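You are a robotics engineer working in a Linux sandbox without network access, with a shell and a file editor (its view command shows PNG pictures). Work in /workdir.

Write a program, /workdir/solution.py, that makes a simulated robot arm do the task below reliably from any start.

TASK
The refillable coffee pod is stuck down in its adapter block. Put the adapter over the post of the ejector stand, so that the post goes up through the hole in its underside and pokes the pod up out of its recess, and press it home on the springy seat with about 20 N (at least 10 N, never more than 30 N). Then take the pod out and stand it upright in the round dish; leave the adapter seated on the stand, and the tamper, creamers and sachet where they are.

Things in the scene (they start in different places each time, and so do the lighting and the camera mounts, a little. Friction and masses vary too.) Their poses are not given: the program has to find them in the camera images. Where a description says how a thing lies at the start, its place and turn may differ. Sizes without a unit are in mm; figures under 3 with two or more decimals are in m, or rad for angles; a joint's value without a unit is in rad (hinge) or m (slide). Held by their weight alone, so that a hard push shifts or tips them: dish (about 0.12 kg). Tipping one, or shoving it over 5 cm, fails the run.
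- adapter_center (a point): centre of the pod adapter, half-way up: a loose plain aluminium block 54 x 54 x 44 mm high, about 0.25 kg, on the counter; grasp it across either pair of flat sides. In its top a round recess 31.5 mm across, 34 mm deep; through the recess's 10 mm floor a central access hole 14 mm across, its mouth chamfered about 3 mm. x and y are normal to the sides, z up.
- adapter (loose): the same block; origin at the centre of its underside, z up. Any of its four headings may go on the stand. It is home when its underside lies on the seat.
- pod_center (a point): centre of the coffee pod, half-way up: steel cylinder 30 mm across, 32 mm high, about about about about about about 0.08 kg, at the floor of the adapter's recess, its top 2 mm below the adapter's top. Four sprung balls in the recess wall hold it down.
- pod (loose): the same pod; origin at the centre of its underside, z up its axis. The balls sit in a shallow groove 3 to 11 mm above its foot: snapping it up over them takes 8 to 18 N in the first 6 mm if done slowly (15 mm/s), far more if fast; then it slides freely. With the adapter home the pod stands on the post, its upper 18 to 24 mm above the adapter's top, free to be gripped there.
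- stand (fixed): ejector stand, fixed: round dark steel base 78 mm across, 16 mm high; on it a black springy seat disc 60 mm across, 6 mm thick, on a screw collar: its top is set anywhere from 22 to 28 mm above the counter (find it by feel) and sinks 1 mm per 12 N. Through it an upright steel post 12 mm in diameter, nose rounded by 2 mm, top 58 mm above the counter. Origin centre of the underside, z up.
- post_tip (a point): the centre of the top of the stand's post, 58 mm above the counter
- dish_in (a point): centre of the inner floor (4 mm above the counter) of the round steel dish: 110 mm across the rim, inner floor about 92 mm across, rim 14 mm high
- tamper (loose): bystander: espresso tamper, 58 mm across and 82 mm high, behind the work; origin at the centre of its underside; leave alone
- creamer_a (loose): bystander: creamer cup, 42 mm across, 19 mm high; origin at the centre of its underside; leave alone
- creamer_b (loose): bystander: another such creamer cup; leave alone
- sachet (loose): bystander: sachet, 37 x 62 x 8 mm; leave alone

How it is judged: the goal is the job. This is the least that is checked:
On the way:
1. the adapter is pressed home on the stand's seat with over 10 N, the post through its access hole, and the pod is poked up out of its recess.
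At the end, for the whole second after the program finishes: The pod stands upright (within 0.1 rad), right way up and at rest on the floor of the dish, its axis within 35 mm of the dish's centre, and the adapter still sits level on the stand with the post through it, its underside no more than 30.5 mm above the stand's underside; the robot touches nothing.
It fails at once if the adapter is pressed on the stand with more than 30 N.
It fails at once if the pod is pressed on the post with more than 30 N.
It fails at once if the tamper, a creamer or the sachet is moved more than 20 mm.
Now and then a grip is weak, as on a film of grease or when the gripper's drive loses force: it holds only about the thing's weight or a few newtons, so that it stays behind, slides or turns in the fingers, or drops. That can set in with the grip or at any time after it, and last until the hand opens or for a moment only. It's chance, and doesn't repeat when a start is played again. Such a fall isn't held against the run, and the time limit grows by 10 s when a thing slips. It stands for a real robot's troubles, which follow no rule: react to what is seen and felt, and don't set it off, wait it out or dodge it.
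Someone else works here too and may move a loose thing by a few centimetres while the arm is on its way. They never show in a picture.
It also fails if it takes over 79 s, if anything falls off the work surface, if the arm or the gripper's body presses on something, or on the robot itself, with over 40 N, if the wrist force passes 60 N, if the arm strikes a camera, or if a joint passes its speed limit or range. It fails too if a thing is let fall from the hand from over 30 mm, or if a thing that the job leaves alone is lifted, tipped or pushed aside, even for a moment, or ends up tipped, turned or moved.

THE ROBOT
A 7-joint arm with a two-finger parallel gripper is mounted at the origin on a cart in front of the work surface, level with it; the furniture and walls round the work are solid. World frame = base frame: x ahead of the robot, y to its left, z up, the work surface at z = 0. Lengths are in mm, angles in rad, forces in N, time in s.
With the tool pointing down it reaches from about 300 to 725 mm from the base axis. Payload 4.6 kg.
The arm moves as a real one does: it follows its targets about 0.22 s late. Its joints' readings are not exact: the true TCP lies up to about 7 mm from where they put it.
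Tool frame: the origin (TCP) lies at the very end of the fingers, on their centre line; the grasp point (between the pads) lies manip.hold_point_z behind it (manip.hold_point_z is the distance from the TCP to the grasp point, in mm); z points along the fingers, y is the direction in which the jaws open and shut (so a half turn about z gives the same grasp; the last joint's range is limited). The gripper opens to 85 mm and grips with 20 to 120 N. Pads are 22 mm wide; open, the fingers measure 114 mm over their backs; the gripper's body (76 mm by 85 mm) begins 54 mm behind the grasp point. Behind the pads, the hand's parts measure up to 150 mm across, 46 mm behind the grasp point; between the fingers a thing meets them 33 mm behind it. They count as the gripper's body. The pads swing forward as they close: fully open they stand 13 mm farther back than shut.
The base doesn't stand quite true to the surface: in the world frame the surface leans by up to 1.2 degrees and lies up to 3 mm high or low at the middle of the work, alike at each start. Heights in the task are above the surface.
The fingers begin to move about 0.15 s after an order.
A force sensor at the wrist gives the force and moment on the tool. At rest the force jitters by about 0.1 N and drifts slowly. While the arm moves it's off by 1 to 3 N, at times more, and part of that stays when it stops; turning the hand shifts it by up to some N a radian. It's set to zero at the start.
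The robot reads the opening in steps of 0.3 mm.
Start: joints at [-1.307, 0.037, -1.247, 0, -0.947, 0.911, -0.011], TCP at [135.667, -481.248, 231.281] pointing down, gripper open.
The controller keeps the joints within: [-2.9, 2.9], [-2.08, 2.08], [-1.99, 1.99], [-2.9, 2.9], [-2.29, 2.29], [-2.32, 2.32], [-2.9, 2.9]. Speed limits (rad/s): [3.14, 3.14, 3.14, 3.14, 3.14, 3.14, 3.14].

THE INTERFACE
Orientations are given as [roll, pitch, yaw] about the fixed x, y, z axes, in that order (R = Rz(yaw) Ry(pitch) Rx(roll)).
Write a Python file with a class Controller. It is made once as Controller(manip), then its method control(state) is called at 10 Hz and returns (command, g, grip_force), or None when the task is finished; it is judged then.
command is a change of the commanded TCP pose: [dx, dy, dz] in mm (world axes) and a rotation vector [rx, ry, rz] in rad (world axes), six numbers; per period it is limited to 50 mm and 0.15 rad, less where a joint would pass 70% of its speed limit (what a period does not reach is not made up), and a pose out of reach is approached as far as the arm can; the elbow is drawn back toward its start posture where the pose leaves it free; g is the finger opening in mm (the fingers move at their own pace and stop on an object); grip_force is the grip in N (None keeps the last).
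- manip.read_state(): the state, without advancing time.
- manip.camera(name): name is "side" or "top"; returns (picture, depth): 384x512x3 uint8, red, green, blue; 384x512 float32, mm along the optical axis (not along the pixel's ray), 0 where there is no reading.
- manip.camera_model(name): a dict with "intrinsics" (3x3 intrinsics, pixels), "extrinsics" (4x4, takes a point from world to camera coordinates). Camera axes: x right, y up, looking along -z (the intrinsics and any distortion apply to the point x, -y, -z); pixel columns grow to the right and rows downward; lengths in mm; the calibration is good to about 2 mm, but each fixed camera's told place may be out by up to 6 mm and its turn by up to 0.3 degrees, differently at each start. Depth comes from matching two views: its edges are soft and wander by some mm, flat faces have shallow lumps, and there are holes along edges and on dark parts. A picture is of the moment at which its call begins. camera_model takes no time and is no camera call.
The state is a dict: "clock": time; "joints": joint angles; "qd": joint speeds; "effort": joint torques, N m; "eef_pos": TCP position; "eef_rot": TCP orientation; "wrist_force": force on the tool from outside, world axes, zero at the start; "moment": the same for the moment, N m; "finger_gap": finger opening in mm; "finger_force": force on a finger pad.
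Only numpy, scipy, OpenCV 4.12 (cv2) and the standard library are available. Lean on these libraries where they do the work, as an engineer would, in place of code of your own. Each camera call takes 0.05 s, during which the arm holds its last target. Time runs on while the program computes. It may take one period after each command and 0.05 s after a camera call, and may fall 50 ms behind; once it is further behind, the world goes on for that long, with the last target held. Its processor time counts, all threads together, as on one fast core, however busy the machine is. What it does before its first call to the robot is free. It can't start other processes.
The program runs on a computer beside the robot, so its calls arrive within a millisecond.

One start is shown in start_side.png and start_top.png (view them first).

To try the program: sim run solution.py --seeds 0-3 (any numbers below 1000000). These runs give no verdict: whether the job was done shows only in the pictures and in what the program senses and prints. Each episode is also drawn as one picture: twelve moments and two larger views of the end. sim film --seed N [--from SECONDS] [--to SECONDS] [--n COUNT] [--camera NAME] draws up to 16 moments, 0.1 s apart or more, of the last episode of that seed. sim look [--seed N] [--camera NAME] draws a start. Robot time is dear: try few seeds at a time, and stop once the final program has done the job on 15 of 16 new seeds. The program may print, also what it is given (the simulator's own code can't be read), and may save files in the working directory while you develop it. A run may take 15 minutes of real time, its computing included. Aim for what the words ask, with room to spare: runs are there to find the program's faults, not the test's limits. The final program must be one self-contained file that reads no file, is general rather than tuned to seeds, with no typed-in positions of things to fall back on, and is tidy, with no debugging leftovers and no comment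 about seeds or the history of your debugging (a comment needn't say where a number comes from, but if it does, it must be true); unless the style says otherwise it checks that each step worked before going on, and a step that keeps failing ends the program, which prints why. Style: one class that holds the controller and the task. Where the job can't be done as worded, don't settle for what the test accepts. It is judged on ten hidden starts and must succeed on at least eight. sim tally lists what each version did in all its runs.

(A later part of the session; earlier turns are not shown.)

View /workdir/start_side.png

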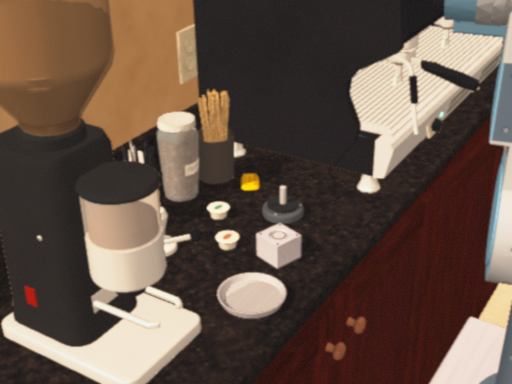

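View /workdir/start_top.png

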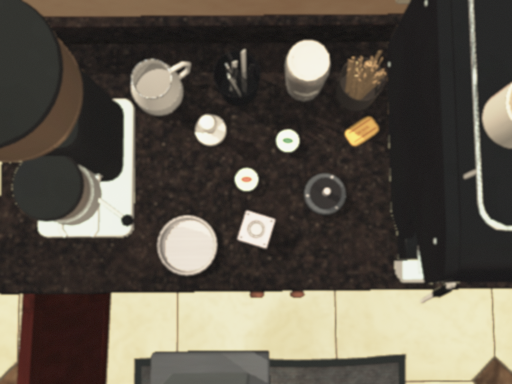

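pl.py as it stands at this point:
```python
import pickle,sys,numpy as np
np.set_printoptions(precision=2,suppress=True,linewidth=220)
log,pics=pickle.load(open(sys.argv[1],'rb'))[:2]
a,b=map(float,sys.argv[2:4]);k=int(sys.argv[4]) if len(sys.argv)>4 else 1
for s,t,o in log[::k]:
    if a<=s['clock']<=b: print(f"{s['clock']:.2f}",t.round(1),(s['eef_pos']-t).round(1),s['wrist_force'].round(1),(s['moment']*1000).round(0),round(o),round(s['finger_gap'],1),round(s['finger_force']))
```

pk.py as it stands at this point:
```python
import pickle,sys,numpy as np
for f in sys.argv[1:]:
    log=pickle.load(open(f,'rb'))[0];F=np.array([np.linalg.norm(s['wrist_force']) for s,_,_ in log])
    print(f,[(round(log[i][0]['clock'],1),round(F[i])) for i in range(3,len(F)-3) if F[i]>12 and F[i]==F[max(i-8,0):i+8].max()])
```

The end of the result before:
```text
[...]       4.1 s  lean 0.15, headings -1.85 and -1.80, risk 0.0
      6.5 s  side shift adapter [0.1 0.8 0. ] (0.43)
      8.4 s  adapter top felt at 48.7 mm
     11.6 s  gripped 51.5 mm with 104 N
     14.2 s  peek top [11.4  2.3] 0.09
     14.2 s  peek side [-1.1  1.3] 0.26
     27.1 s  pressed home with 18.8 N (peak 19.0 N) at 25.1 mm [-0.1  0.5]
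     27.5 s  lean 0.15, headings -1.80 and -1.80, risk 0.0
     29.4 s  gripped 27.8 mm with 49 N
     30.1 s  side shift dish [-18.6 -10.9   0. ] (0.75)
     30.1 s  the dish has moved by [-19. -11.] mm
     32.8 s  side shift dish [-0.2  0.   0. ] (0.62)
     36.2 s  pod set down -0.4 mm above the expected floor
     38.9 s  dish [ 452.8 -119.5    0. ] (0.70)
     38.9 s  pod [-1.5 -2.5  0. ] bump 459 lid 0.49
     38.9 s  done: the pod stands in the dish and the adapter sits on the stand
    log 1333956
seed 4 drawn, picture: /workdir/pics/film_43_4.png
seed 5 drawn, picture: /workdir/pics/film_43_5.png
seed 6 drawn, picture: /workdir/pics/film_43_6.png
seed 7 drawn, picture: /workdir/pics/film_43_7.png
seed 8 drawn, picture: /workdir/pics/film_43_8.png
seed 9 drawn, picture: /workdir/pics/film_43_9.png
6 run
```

```bash
cd /workdir; python3 pl.py d/r1335308.pkl 17.3 32.6 2;echo; python3 pl.py d/r1304749.pkl 25.8 36 2; echo;python3 pl.py d/r1344907.pkl 19 28.5 3; python3 pk.py d/r*.pkl
```

```text
17.44 [556.6 -23.5 106. ] [-0.3 -0.3  0.1] [-1.9 -4.4 -5.5] [-901.  619.  122.] 40 51.8 105
17.74 [556.6 -23.5 106. ] [ 0.1 -0.3  0.2] [-1.7 -4.5 -6.2] [-908.  616.  142.] 40 51.8 105
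17.94 [556.6 -23.5 104. ] [ 0.2 -0.3  2.2] [-1.8 -4.5 -6. ] [-908.  612.  123.] 40 51.8 105
18.14 [556.6 -23.5 102. ] [ 0.3 -0.3  3.7] [-1.6 -4.5 -5.5] [-908.  617.  143.] 40 51.8 105
18.34 [556.6 -23.5 100. ] [ 0.  -0.1  3.6] [-1.8 -4.3 -5.7] [-884.  632.  118.] 40 51.8 105
18.54 [556.6 -23.5  98. ] [-0.1  0.   3.3] [-1.5 -4.5 -6. ] [-889.  621.  128.] 40 51.8 105
18.74 [556.6 -23.5  96. ] [-0.1 -0.1  3.3] [-1.8 -4.4 -5.6] [-897.  621.  130.] 40 51.8 105
18.94 [556.6 -23.5  94. ] [-0.  -0.1  3.3] [-1.4 -4.2 -5.8] [-888.  625.  123.] 40 51.8 105
19.14 [556.6 -23.5  92. ] [ 0.  -0.1  3.3] [-1.7 -4.3 -5.7] [-888.  618.  130.] 40 51.8 105
19.34 [556.6 -23.5  90.8] [ 0.  -0.1  2.5] [-1.8 -4.5 -6. ] [-892.  621.  133.] 40 51.8 105
19.54 [556.6 -23.5  89.6] [ 0.  -0.2  2.1] [-1.5 -4.4 -5.8] [-893.  600.  129.] 40 51.8 105
19.74 [556.6 -23.5  88.4] [ 0.  -0.2  2.1] [-1.5 -4.3 -5.6] [-875.  613.  134.] 40 51.8 105
19.94 [556.6 -23.5  87.2] [ 0.  -0.1  2. ] [-1.4 -4.6 -5.8] [-896.  602.  118.] 40 51.8 105
20.14 [556.6 -23.5  87.2] [ 0.1 -0.1  1. ] [-2.6 -4.6 -1.6] [-614.  522.  186.] 40 51.8 105
20.34 [556.5 -23.5  86.8] [ 0.6 -0.1  1.3] [-3.6 -4.2  4.9] [-143.  374.  281.] 40 51.8 106
20.54 [556.4 -23.5  86.4] [ 0.8 -0.1  1.6] [-4.3 -4.2  6.9] [  7. 395. 319.] 40 51.8 106
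20.74 [556.2 -23.5  86.3] [ 1.1 -0.1  1.6] [-5.  -4.5 10.6] [235. 297. 380.] 40 51.8 107
20.94 [555.9 -23.5  86.1] [ 1.4 -0.2  1.6] [-5.4 -4.3 13.1] [401. 210. 365.] 40 51.8 107
21.14 [555.6 -23.5  86.1] [ 1.7 -0.2  1.5] [-5.8 -4.2 16.2] [652. 115. 423.] 40 51.8 107
21.34 [555.4 -23.4  86. ] [ 1.9 -0.3  1.6] [-4.9 -3.3 15.8] [789.   9. 421.] 40 51.8 107
21.54 [555.2 -23.3  85.9] [ 2.  -0.4  1.8] [-4.2 -3.1 14.4] [745. -84. 390.] 40 51.8 107
21.74 [555.1 -23.3  85.7] [ 1.9 -0.5  1.7] [-3.5 -3.4 14.3] [ 707. -252.  313.] 40 51.8 107
21.94 [555.1 -23.4  84.5] [ 0.5 -0.2  1.3] [-1.8 -6.4 -5.6] [-1272.   651.    10.] 40 51.8 105
22.14 [555.1 -23.5  83.3] [ 0.3 -0.1  2.1] [-1.9 -6.1 -5.2] [-1231.   629.    15.] 40 51.8 105
22.34 [555.1 -23.6  82.1] [-0.1 -0.   2.1] [-1.4 -6.7 -5.3] [-1319.   450.   -84.] 40 51.8 105
22.54 [555.2 -23.8  80.9] [-0.4  0.   1.9] [-0.8 -6.5 -5.2] [-1242.   446.   -59.] 40 51.8 105
22.74 [555.2 -23.8  79.7] [-0.4  0.   1.8] [-1.4 -5.5 -5.5] [-1112.   542.    15.] 40 51.8 105
22.94 [555.2 -23.8  78.5] [-0.2  0.   1.9] [-1.7 -5.  -6.1] [-1014.   572.    71.] 40 51.8 105
23.14 [555.2 -23.8  77.3] [-0.1  0.   2. ] [-1.8 -4.6 -5.9] [-945.  594.  108.] 40 51.8 105
23.34 [555.2 -23.8  77.3] [-0. -0.  1.] [-2.4 -4.1 -2.4] [-676.  502.  170.] 40 51.8 105
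23.54 [555.2 -23.8  76.6] [ 0.3 -0.1  1.1] [-2.1 -4.3 -0.6] [-517.  333.  145.] 40 51.8 106
23.74 [555.2 -23.8  76.1] [ 0.3 -0.1  1.3] [-2.  -3.9  1.7] [-274.  154.  167.] 40 51.8 106
23.94 [555.2 -23.8  75.8] [ 0.3 -0.2  1.1] [-2.4 -4.4  4.8] [-126.   28.  182.] 40 51.8 106
24.14 [555.2 -23.8  75.4] [ 0.4 -0.2  1.2] [-2.4 -4.5  5. ] [-145.   35.  180.] 40 51.8 106
24.34 [555.2 -23.8  75.1] [ 0.4 -0.2  1.2] [-2.5 -4.   6.6] [ 14. -56. 192.] 40 51.8 106
24.54 [555.2 -23.8  74.6] [ 0.3 -0.2  1.2] [-1.2 -4.2  1.9] [-324.   31.  107.] 40 51.8 106
24.74 [555.2 -23.8  74. ] [-0.  -0.1  1. ] [-1.  -4.4 -1.5] [-595.  240.   81.] 40 51.8 106
24.94 [555.2 -23.8  73.5] [-0.1 -0.1  0.9] [-0.9 -4.1 -1.4] [-550.  238.   95.] 40 51.8 105
25.14 [555.2 -23.8  72.9] [-0.1 -0.2  0.9] [-1.1 -4.2 -1.9] [-566.  290.  112.] 40 51.8 105
25.34 [555.2 -23.8  71.8] [-0.1 -0.2  1.5] [-1.5 -4.1 -2.8] [-630.  396.  136.] 40 51.8 105
25.54 [555.2 -23.8  70.2] [-0.2 -0.2  2.2] [-1.9 -4.  -4.6] [-800.  559.  147.] 40 51.8 105
25.74 [555.2 -23.8  68.6] [-0.2 -0.2  2.4] [-1.9 -4.3 -5.3] [-882.  618.  126.] 40 51.8 106
25.94 [555.2 -23.8  67. ] [-0.  -0.2  2.6] [-1.8 -4.4 -4.9] [-816.  578.  138.] 40 51.8 106
26.14 [555.2 -23.8  65.4] [ 0.  -0.2  2.7] [-1.8 -4.2 -4.9] [-833.  571.  122.] 40 51.8 106
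26.34 [555.2 -23.8  63.8] [ 0.  -0.2  2.7] [-1.6 -4.2 -4.9] [-831.  558.  134.] 40 51.8 106
26.54 [555.2 -23.8  62.2] [ 0.  -0.2  2.7] [-1.4 -4.2 -5. ] [-819.  563.  132.] 40 51.8 106
26.74 [555.2 -23.8  61.1] [ 0.  -0.3  2.2] [-1.6 -4.4 -5. ] [-817.  571.  135.] 40 51.8 106
26.94 [555.2 -23.8  60.4] [ 0.  -0.3  1.4] [-1.7 -4.2 -5.2] [-814.  580.  133.] 40 51.8 106
27.14 [555.2 -23.8  59.8] [ 0.  -0.2  1.2] [-1.5 -4.2 -5. ] [-845.  554.  114.] 40 51.8 106
27.34 [555.2 -23.8  59.2] [ 0.  -0.2  1.2] [-1.8 -4.3 -4.9] [-873.  591.  131.] 40 51.8 106
27.54 [555.2 -23.8  58.5] [ 0.  -0.2  1.2] [-1.8 -4.4 -5. ] [-879.  583.  130.] 40 51.8 106
27.74 [555.2 -23.8  57.9] [ 0.  -0.2  1.2] [-1.8 -4.8 -5. ] [-918.  591.  105.] 40 51.8 106
27.94 [555.2 -23.8  57.2] [ 0.  -0.2  1.2] [-1.8 -4.7 -5.2] [-915.  592.  107.] 40 51.8 106
28.14 [555.2 -23.8  56.6] [ 0.  -0.2  1.2] [-2.1 -4.7 -4.9] [-940.  594.  106.] 40 51.8 106
28.34 [555.2 -23.8  56. ] [ 0.  -0.2  1.2] [-1.6 -5.  -5. ] [-946.  606.  103.] 40 51.8 106
28.54 [555.2 -23.8  55.3] [ 0.  -0.2  1.2] [-1.9 -4.8 -5. ] [-955.  602.  108.] 40 51.8 106
28.74 [555.2 -23.8  54.7] [ 0.  -0.1  1.2] [-2.3 -4.9 -5. ] [-965.  608.   83.] 40 51.8 106
28.94 [555.2 -23.8  54. ] [ 0.  -0.2  1.2] [-1.9 -5.1 -5.1] [-981.  616.   90.] 40 51.8 106
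29.14 [555.2 -23.8  53.4] [ 0.  -0.2  1.2] [-1.8 -5.3 -4.8] [-995.  606.   90.] 40 51.8 106
29.34 [555.2 -23.8  52.8] [ 0.  -0.1  1.2] [-2.1 -5.4 -4.7] [-1002.   614.    80.] 40 51.8 106
29.54 [555.2 -23.8  52.1] [ 0.  -0.1  1.2] [-1.9 -5.4 -5.1] [-1021.   613.    79.] 40 51.8 106
29.74 [555.2 -23.8  51.5] [ 0.  -0.1  1.2] [-2.4 -5.3 -3.9] [-971.  578.   95.] 40 51.8 106
29.94 [555.1 -23.9  51.3] [ 0.2 -0.1  0.9] [-3.3 -5.3 -0.2] [-804.  566.  156.] 40 51.8 106
30.14 [554.9 -23.9  51.2] [0.5 0.1 0.9] [-5.4 -5.2  5.5] [-468.  528.  295.] 40 51.8 107
30.34 [554.5 -24.   51.1] [0.8 0.2 1. ] [-6.6 -5.8  9.1] [-419.  461.  302.] 40 51.8 108
30.54 [554.1 -24.2  51.2] [1.4 0.5 0.8] [-7.6 -7.1 14.3] [-414.  341.  287.] 40 51.8 108
30.74 [553.8 -24.3  51. ] [1.5 0.5 1. ] [-4.7 -5.3 11.6] [-214.   -8.  246.] 40 51.8 108
30.94 [553.7 -24.3  50.9] [1.5 0.4 1.2] [-2.6 -3.5 10.5] [  16. -319.  230.] 40 51.8 108
31.14 [553.7 -24.3  50.8] [1.5 0.4 1.2] [-2.6 -3.1 11.5] [ 136. -408.  242.] 40 51.8 108
31.34 [553.7 -24.3  50.8] [1.5 0.4 1.2] [-2.5 -3.5 12.1] [ 167. -435.  247.] 40 51.8 108
31.54 [553.7 -24.3  50.7] [1.5 0.4 1.3] [-2.8 -3.4 12.8] [ 186. -457.  259.] 40 51.8 108
31.74 [553.7 -24.2  50.7] [1.6 0.4 1.3] [-3.1 -3.7 13.3] [ 187. -433.  258.] 40 51.8 108
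31.94 [554.1 -24.1  51.4] [1.2 0.3 0.5] [-3.  -3.8 13.5] [ 205. -445.  255.] 40 51.8 108
32.14 [555.2 -23.9  53.6] [-0.  -0.  -1.6] [-3.  -3.6 13.2] [ 159. -414.  267.] 40 51.8 108
32.34 [555.2 -23.9  53.6] [ 0.  -0.1 -1.3] [-2.4 -4.9 -2. ] [-830.  570.  146.] 74 51.8 106
32.54 [555.2 -23.9  53.6] [ 0.2 -0.1 -0.1] [-1.7 -4.4 -1.3] [-573.  328.  135.] 74 71.8 0

25.97 [ 670.1 -207.5   34.4] [ 0.7 -0.3 -1.1] [-1.1 -0.2 11.7] [  1. 469.   6.] 40 51.3 106
26.17 [ 670.1 -207.5   48.7] [  0.7  -0.3 -15.3] [-0.7 -0.3  5.8] [-19. 373.  -8.] 40 51.3 106
26.37 [ 670.1 -207.5   70.3] [ -0.6   0.1 -30.4] [-0.1 -0.3 -4.6] [ -8. -23.   4.] 40 51.3 105
26.57 [ 670.1 -207.5   91.8] [  0.1  -0.1 -33.2] [ 0.4 -0.9 -3.8] [-30. -32.   9.] 40 51.3 105
26.77 [ 670.1 -207.5  106.1] [  0.3  -0.1 -25.9] [ 1.2 -0.8 -4.5] [-27. -32.   4.] 40 51.3 105
26.97 [ 668.5 -205.8  108.3] [  1.9  -1.8 -10.2] [ 0.8 -0.2 -3.2] [-25. -21.  18.] 40 51.3 105
27.17 [ 656.5 -193.5  108.3] [ 13.2 -13.6  -1.7] [ 1.2 -0.5 -3.7] [ -56. -109.    8.] 40 51.3 105
27.37 [ 636.1 -172.7  108.5] [ 26.5 -27.3   0. ] [ 1.2 -0.3 -3.9] [-50. -70.   4.] 40 51.3 105
27.57 [ 611.1 -147.1  108.6] [ 36.  -36.8   0.4] [ 0.5 -1.  -3.1] [-60. -52.   0.] 40 51.3 105
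27.77 [ 585.2 -120.6  108.8] [ 40.1 -40.6   0.7] [ 0.4 -1.2 -3.2] [-39. -57.   3.] 40 51.3 105
27.97 [562.  -96.9 108.9] [ 38.1 -38.4   0.8] [ 0.6 -0.3 -3.6] [-14. -36.   4.] 40 51.3 105
28.17 [545.4 -79.9 109. ] [ 30.2 -30.3   0.9] [ 0.3 -0.1 -4.2] [-20. -24.  -2.] 40 51.3 105
28.37 [539.  -73.4 109.1] [ 16.3 -16.4   0.8] [ 0.7 -1.1 -3.8] [  3. -11.   8.] 40 51.3 105
28.57 [539.  -73.4 109.1] [ 4.3 -4.3  0.6] [ 0.3 -0.4 -3.4] [ 8. -0. 10.] 40 51.3 105
28.77 [539.  -73.4 109.1] [ 0.8 -0.9  0.3] [ 0.7 -0.8 -3.5] [ -3. -35.   7.] 40 51.3 105
28.97 [539.  -73.4 109.1] [ 0.2 -0.3  0.2] [ 0.8 -0.9 -3.5] [-23. -22.  25.] 40 51.3 105
29.27 [539.  -73.4 109.1] [-0.  -0.2  0.1] [ 0.8 -0.7 -3.4] [-34. -44.  14.] 40 51.3 105
29.47 [539.  -73.4 107.1] [-0.1 -0.1  2.1] [ 1.1 -0.8 -3.5] [-34. -44.   9.] 40 51.3 105
29.67 [539.  -73.4 105.1] [-0.3 -0.1  3.3] [ 0.9 -1.  -3.6] [-44. -40.  18.] 40 51.3 105
29.87 [539.  -73.4 103.1] [-0.  -0.1  3.6] [ 0.9 -0.7 -3.1] [-24. -44.  -3.] 40 51.3 105
30.07 [539.  -73.4 101.1] [-0.  -0.1  3.4] [ 0.6 -0.8 -3.4] [-36. -28.  17.] 40 51.3 105
30.27 [539.  -73.4  99.1] [ 0.  -0.1  3.3] [ 1.  -0.7 -3.5] [-25. -53.  -5.] 40 51.3 105
30.47 [539.  -73.4  97.1] [-0.  -0.1  3.3] [ 1.2 -0.5 -3.6] [-32. -31.   9.] 40 51.3 105
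30.67 [539.  -73.4  95.1] [ 0.  -0.1  3.3] [ 0.7 -0.6 -3.6] [-16. -39.  13.] 40 51.3 105
30.87 [539.  -73.4  93.9] [ 0.  -0.1  2.5] [ 0.8 -0.7 -3.3] [-14. -42.   9.] 40 51.3 105
31.07 [539.  -73.4  92.7] [ 0.  -0.1  2.1] [ 0.7 -0.7 -3.7] [-29. -38.   3.] 40 51.3 105
31.27 [539.  -73.4  91.5] [ 0.  -0.1  2.1] [ 0.7 -0.8 -3.5] [-19. -40.  -2.] 40 51.3 105
31.47 [539.  -73.4  90.3] [ 0.  -0.1  2. ] [ 0.7 -0.7 -3.5] [-32. -29.  19.] 40 51.3 105
31.67 [539.  -73.4  89.1] [ 0.  -0.1  2. ] [ 0.7 -0.5 -3.3] [-29. -29.  15.] 40 51.3 105
31.87 [539.  -73.4  87.9] [ 0.  -0.1  2.1] [ 0.9 -0.9 -3.6] [-23. -32.  17.] 40 51.3 105
32.07 [539.  -73.4  86.7] [ 0.1 -0.1  2.1] [ 1.2 -0.9 -3.8] [-20. -92.   6.] 40 51.0 85
32.27 [539.  -73.4  85.5] [ 0.  -0.1  2.1] [ 0.8 -0.8 -3.6] [-29. -42.  10.] 40 50.2 105
32.47 [539.  -73.4  85.8] [ 0.3 -0.2  0.9] [ 0.2 -0.7  2.8] [-14. 101.   0.] 40 50.2 106
32.67 [539.  -73.4  85.1] [ 0.3 -0.2  1.3] [ 0.8 -0.8  3. ] [-22.  26.   3.] 40 50.2 106
32.87 [539.  -73.4  84.8] [ 0.3 -0.2  1.1] [ 0.2 -1.   6.1] [-62.  79.  10.] 40 50.2 107
33.07 [539.  -73.4  84.5] [ 0.3 -0.2  1.1] [-0.1 -0.9  8.3] [-31. 178.  10.] 40 50.2 107
33.27 [539.  -73.4  84.1] [ 0.4 -0.2  1.2] [-0.2 -0.9  8.9] [  4. 163.   6.] 40 50.2 107
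33.47 [539.  -73.4  83.6] [ 0.3 -0.2  1.2] [ 0.7 -0.8  4. ] [-26. -38.  14.] 40 50.2 106
33.67 [539.  -73.4  83. ] [ 0.  -0.1  1. ] [ 1.3 -1.1  1.6] [-118. -128.    2.] 40 50.2 106
33.87 [539.  -73.4  82.5] [-0.1 -0.1  0.9] [ 1.1 -0.9  0.6] [-79. -65.   5.] 40 50.2 106
34.07 [539.  -73.4  81.9] [-0.1 -0.1  1. ] [ 1.  -1.   0.1] [-62. -35.  13.] 40 50.2 106
34.27 [539.  -73.4  81.4] [-0.1 -0.1  1. ] [ 0.8 -1.1  0.7] [-57. -20.   2.] 40 50.2 106
34.47 [539.  -73.4  79.8] [-0.  -0.1  2. ] [ 0.9 -0.8 -1.2] [-45. -62.   6.] 40 50.2 106
34.67 [539.  -73.4  78.2] [-0.2 -0.1  2.3] [ 0.8 -1.  -3.3] [-23. -41.   7.] 40 50.2 105
34.87 [539.  -73.4  76.6] [-0.  -0.1  2.6] [ 0.7 -0.8 -3.2] [-23. -37.   3.] 40 50.2 106
35.07 [539.  -73.4  75. ] [ 0.  -0.1  2.7] [ 0.8 -0.7 -2.8] [-21. -50.  20.] 40 50.2 106
35.27 [539.  -73.4  73.4] [ 0.  -0.1  2.7] [ 0.9 -0.8 -2.8] [-35. -49.  11.] 40 50.2 106
35.47 [539.  -73.4  71.8] [ 0.  -0.1  2.7] [ 0.8 -1.1 -2.7] [-26. -64.   6.] 40 50.2 106
35.67 [539.  -73.4  70.2] [ 0.  -0.2  2.7] [ 1.  -0.8 -3.2] [-25. -57.   4.] 40 50.2 106
35.87 [539.  -73.4  69.5] [-0.  -0.2  1.7] [ 0.6 -0.9 -2.8] [-25. -42.   1.] 40 50.2 106

19.27 [664.9 -61.6  89.4] [0.2 0.  0.8] [-2.6 -0.6  1.2] [  3. 268. -53.] 40 52.6 55
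19.57 [664.9 -61.6  87.6] [-0.   0.1  1.2] [-2.   0.4 -3.3] [252. 365. -23.] 40 52.6 54
19.88 [664.9 -61.6  85.8] [-0.1  0.2  1.5] [-1.7  0.4 -3.6] [248. 324. -17.] 40 52.6 54
20.18 [664.9 -61.6  84. ] [-0.2  0.2  1.5] [-1.8  0.6 -3.2] [267. 312. -12.] 40 52.6 54
20.48 [664.9 -61.6  82.2] [-0.1  0.1  1.6] [-1.7  0.9 -3.4] [299. 296.  -8.] 40 52.6 54
20.77 [664.9 -61.5  80.4] [-0.1  0.1  1.6] [-1.6  0.9 -3.3] [372. 291.  12.] 40 52.6 54
21.07 [664.9 -61.5  79.8] [ 0.1 -0.   0.7] [-2.3  1.1 -0.2] [356. 295.   9.] 40 52.6 55
21.38 [664.9 -61.4  78.9] [ 0.3 -0.1  1. ] [-1.9  1.2  4.2] [292.  46.  23.] 40 52.6 55
21.68 [664.9 -61.3  78.4] [ 0.4 -0.2  0.9] [-2.   0.8  6.3] [155. -13.  -0.] 40 52.6 56
21.98 [664.9 -61.3  77.8] [ 0.4 -0.2  0.9] [-2.4  0.8  6.6] [120. -22.  -2.] 40 52.6 57
22.27 [664.9 -61.3  77.3] [ 0.4 -0.2  0.9] [-2.6  0.7  6.8] [119. -14. -14.] 40 52.6 58
22.57 [664.9 -61.3  76.7] [ 0.4 -0.2  0.9] [-2.1  0.9  6.1] [162. -43.  -8.] 40 52.9 54
22.88 [664.9 -61.3  76.1] [ 0.4 -0.2  0.9] [-2.3  0.8  6.2] [166. -32.   6.] 40 52.9 54
23.18 [664.9 -61.3  75.5] [ 0.4 -0.2  0.9] [-2.3  0.5  6. ] [117.  -9.  -4.] 40 52.9 54
23.48 [664.9 -61.3  74.9] [ 0.4 -0.2  0.9] [-2.2  0.5  6.4] [114.  -0.  -4.] 40 52.9 54
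23.77 [664.9 -61.3  74.3] [ 0.4 -0.2  0.9] [-2.4  0.6  6.2] [121.  -9.  -8.] 40 52.9 54
24.07 [664.9 -61.3  73.7] [ 0.4 -0.2  0.9] [-2.2  0.7  6.1] [117.   3. -20.] 40 52.9 54
24.38 [664.9 -61.3  73.1] [ 0.4 -0.2  0.9] [-2.1  0.7  6.1] [125. -15.  -5.] 40 52.9 54
24.68 [664.9 -61.3  72.5] [ 0.3 -0.2  0.9] [-2.1  0.6  6. ] [127.  -2.   3.] 40 52.9 54
24.98 [664.9 -61.3  71.9] [ 0.4 -0.2  0.9] [-1.9  0.7  6. ] [142. -12.  -5.] 40 52.9 54
25.27 [664.9 -61.2  71.3] [ 0.4 -0.2  0.9] [-2.3  0.8  6.1] [135.   7.   3.] 40 52.9 54
25.57 [664.9 -61.2  70.7] [ 0.4 -0.2  0.9] [-2.1  0.7  5.9] [157.  -1.  -9.] 40 53.1 54
25.88 [664.9 -61.2  70.1] [ 0.3 -0.2  0.9] [-2.3  0.4  5.8] [107.   2.  -6.] 40 53.1 54
26.18 [664.9 -61.2  69.5] [ 0.3 -0.2  0.9] [-2.2  0.5  5.8] [113.  11. -16.] 40 53.1 54
26.48 [664.9 -61.2  69. ] [ 0.3 -0.2  0.8] [-2.5  0.7  5.9] [128.  16.  -6.] 40 53.1 54
26.77 [664.9 -61.2  68.4] [ 0.3 -0.2  0.8] [-2.3  0.7  6.1] [133.  16. -10.] 40 53.1 54
27.07 [664.9 -61.2  67.8] [ 0.3 -0.2  0.9] [-2.3  0.6  6. ] [131.  -0. -10.] 40 53.1 54
27.38 [664.9 -61.2  67.2] [ 0.3 -0.2  0.8] [-2.3  0.6  5.8] [137.  11.  -3.] 40 53.1 54
27.68 [665.2 -61.3  68.1] [ 0.1 -0.1 -0.6] [-2.   0.7  5.9] [133.   7.  13.] 40 53.1 54
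27.98 [665.2 -61.4  68.4] [ 0.   0.  -1.1] [-2.2  0.5  4.9] [144.  72. -10.] 74 53.1 54
28.27 [664.9 -61.3  93.5] [  0.2  -0.2 -25.9] [-2.1 -0.  -0.3] [ 73. 202. -47.] 74 74.0 0
d/r1304749.pkl [(8.7, 17), (22.9, 15), (40.3, 16), (49.1, 12)]
d/r1315238.pkl [(9.0, 22), (12.2, 15), (22.1, 19), (31.9, 15)]
d/r1323387.pkl [(8.6, 20), (11.8, 14), (26.8, 18), (36.5, 17)]
d/r1323648.pkl [(8.5, 16), (24.6, 15), (26.1, 16), (34.7, 16)]
d/r1333956.pkl [(8.4, 18), (11.5, 13), (27.0, 15)]
d/r1335308.pkl [(8.5, 12), (11.8, 13), (21.1, 18), (30.5, 18), (31.9, 14), (37.6, 19), (44.7, 12)]
d/r1343896.pkl [(9.1, 24), (12.2, 16), (24.4, 16), (30.9, 13), (37.4, 16)]
d/r1344635.pkl [(8.7, 16), (25.6, 18), (34.4, 21)]
d/r1344907.pkl [(12.2, 14), (42.6, 16), (52.0, 14)]
```

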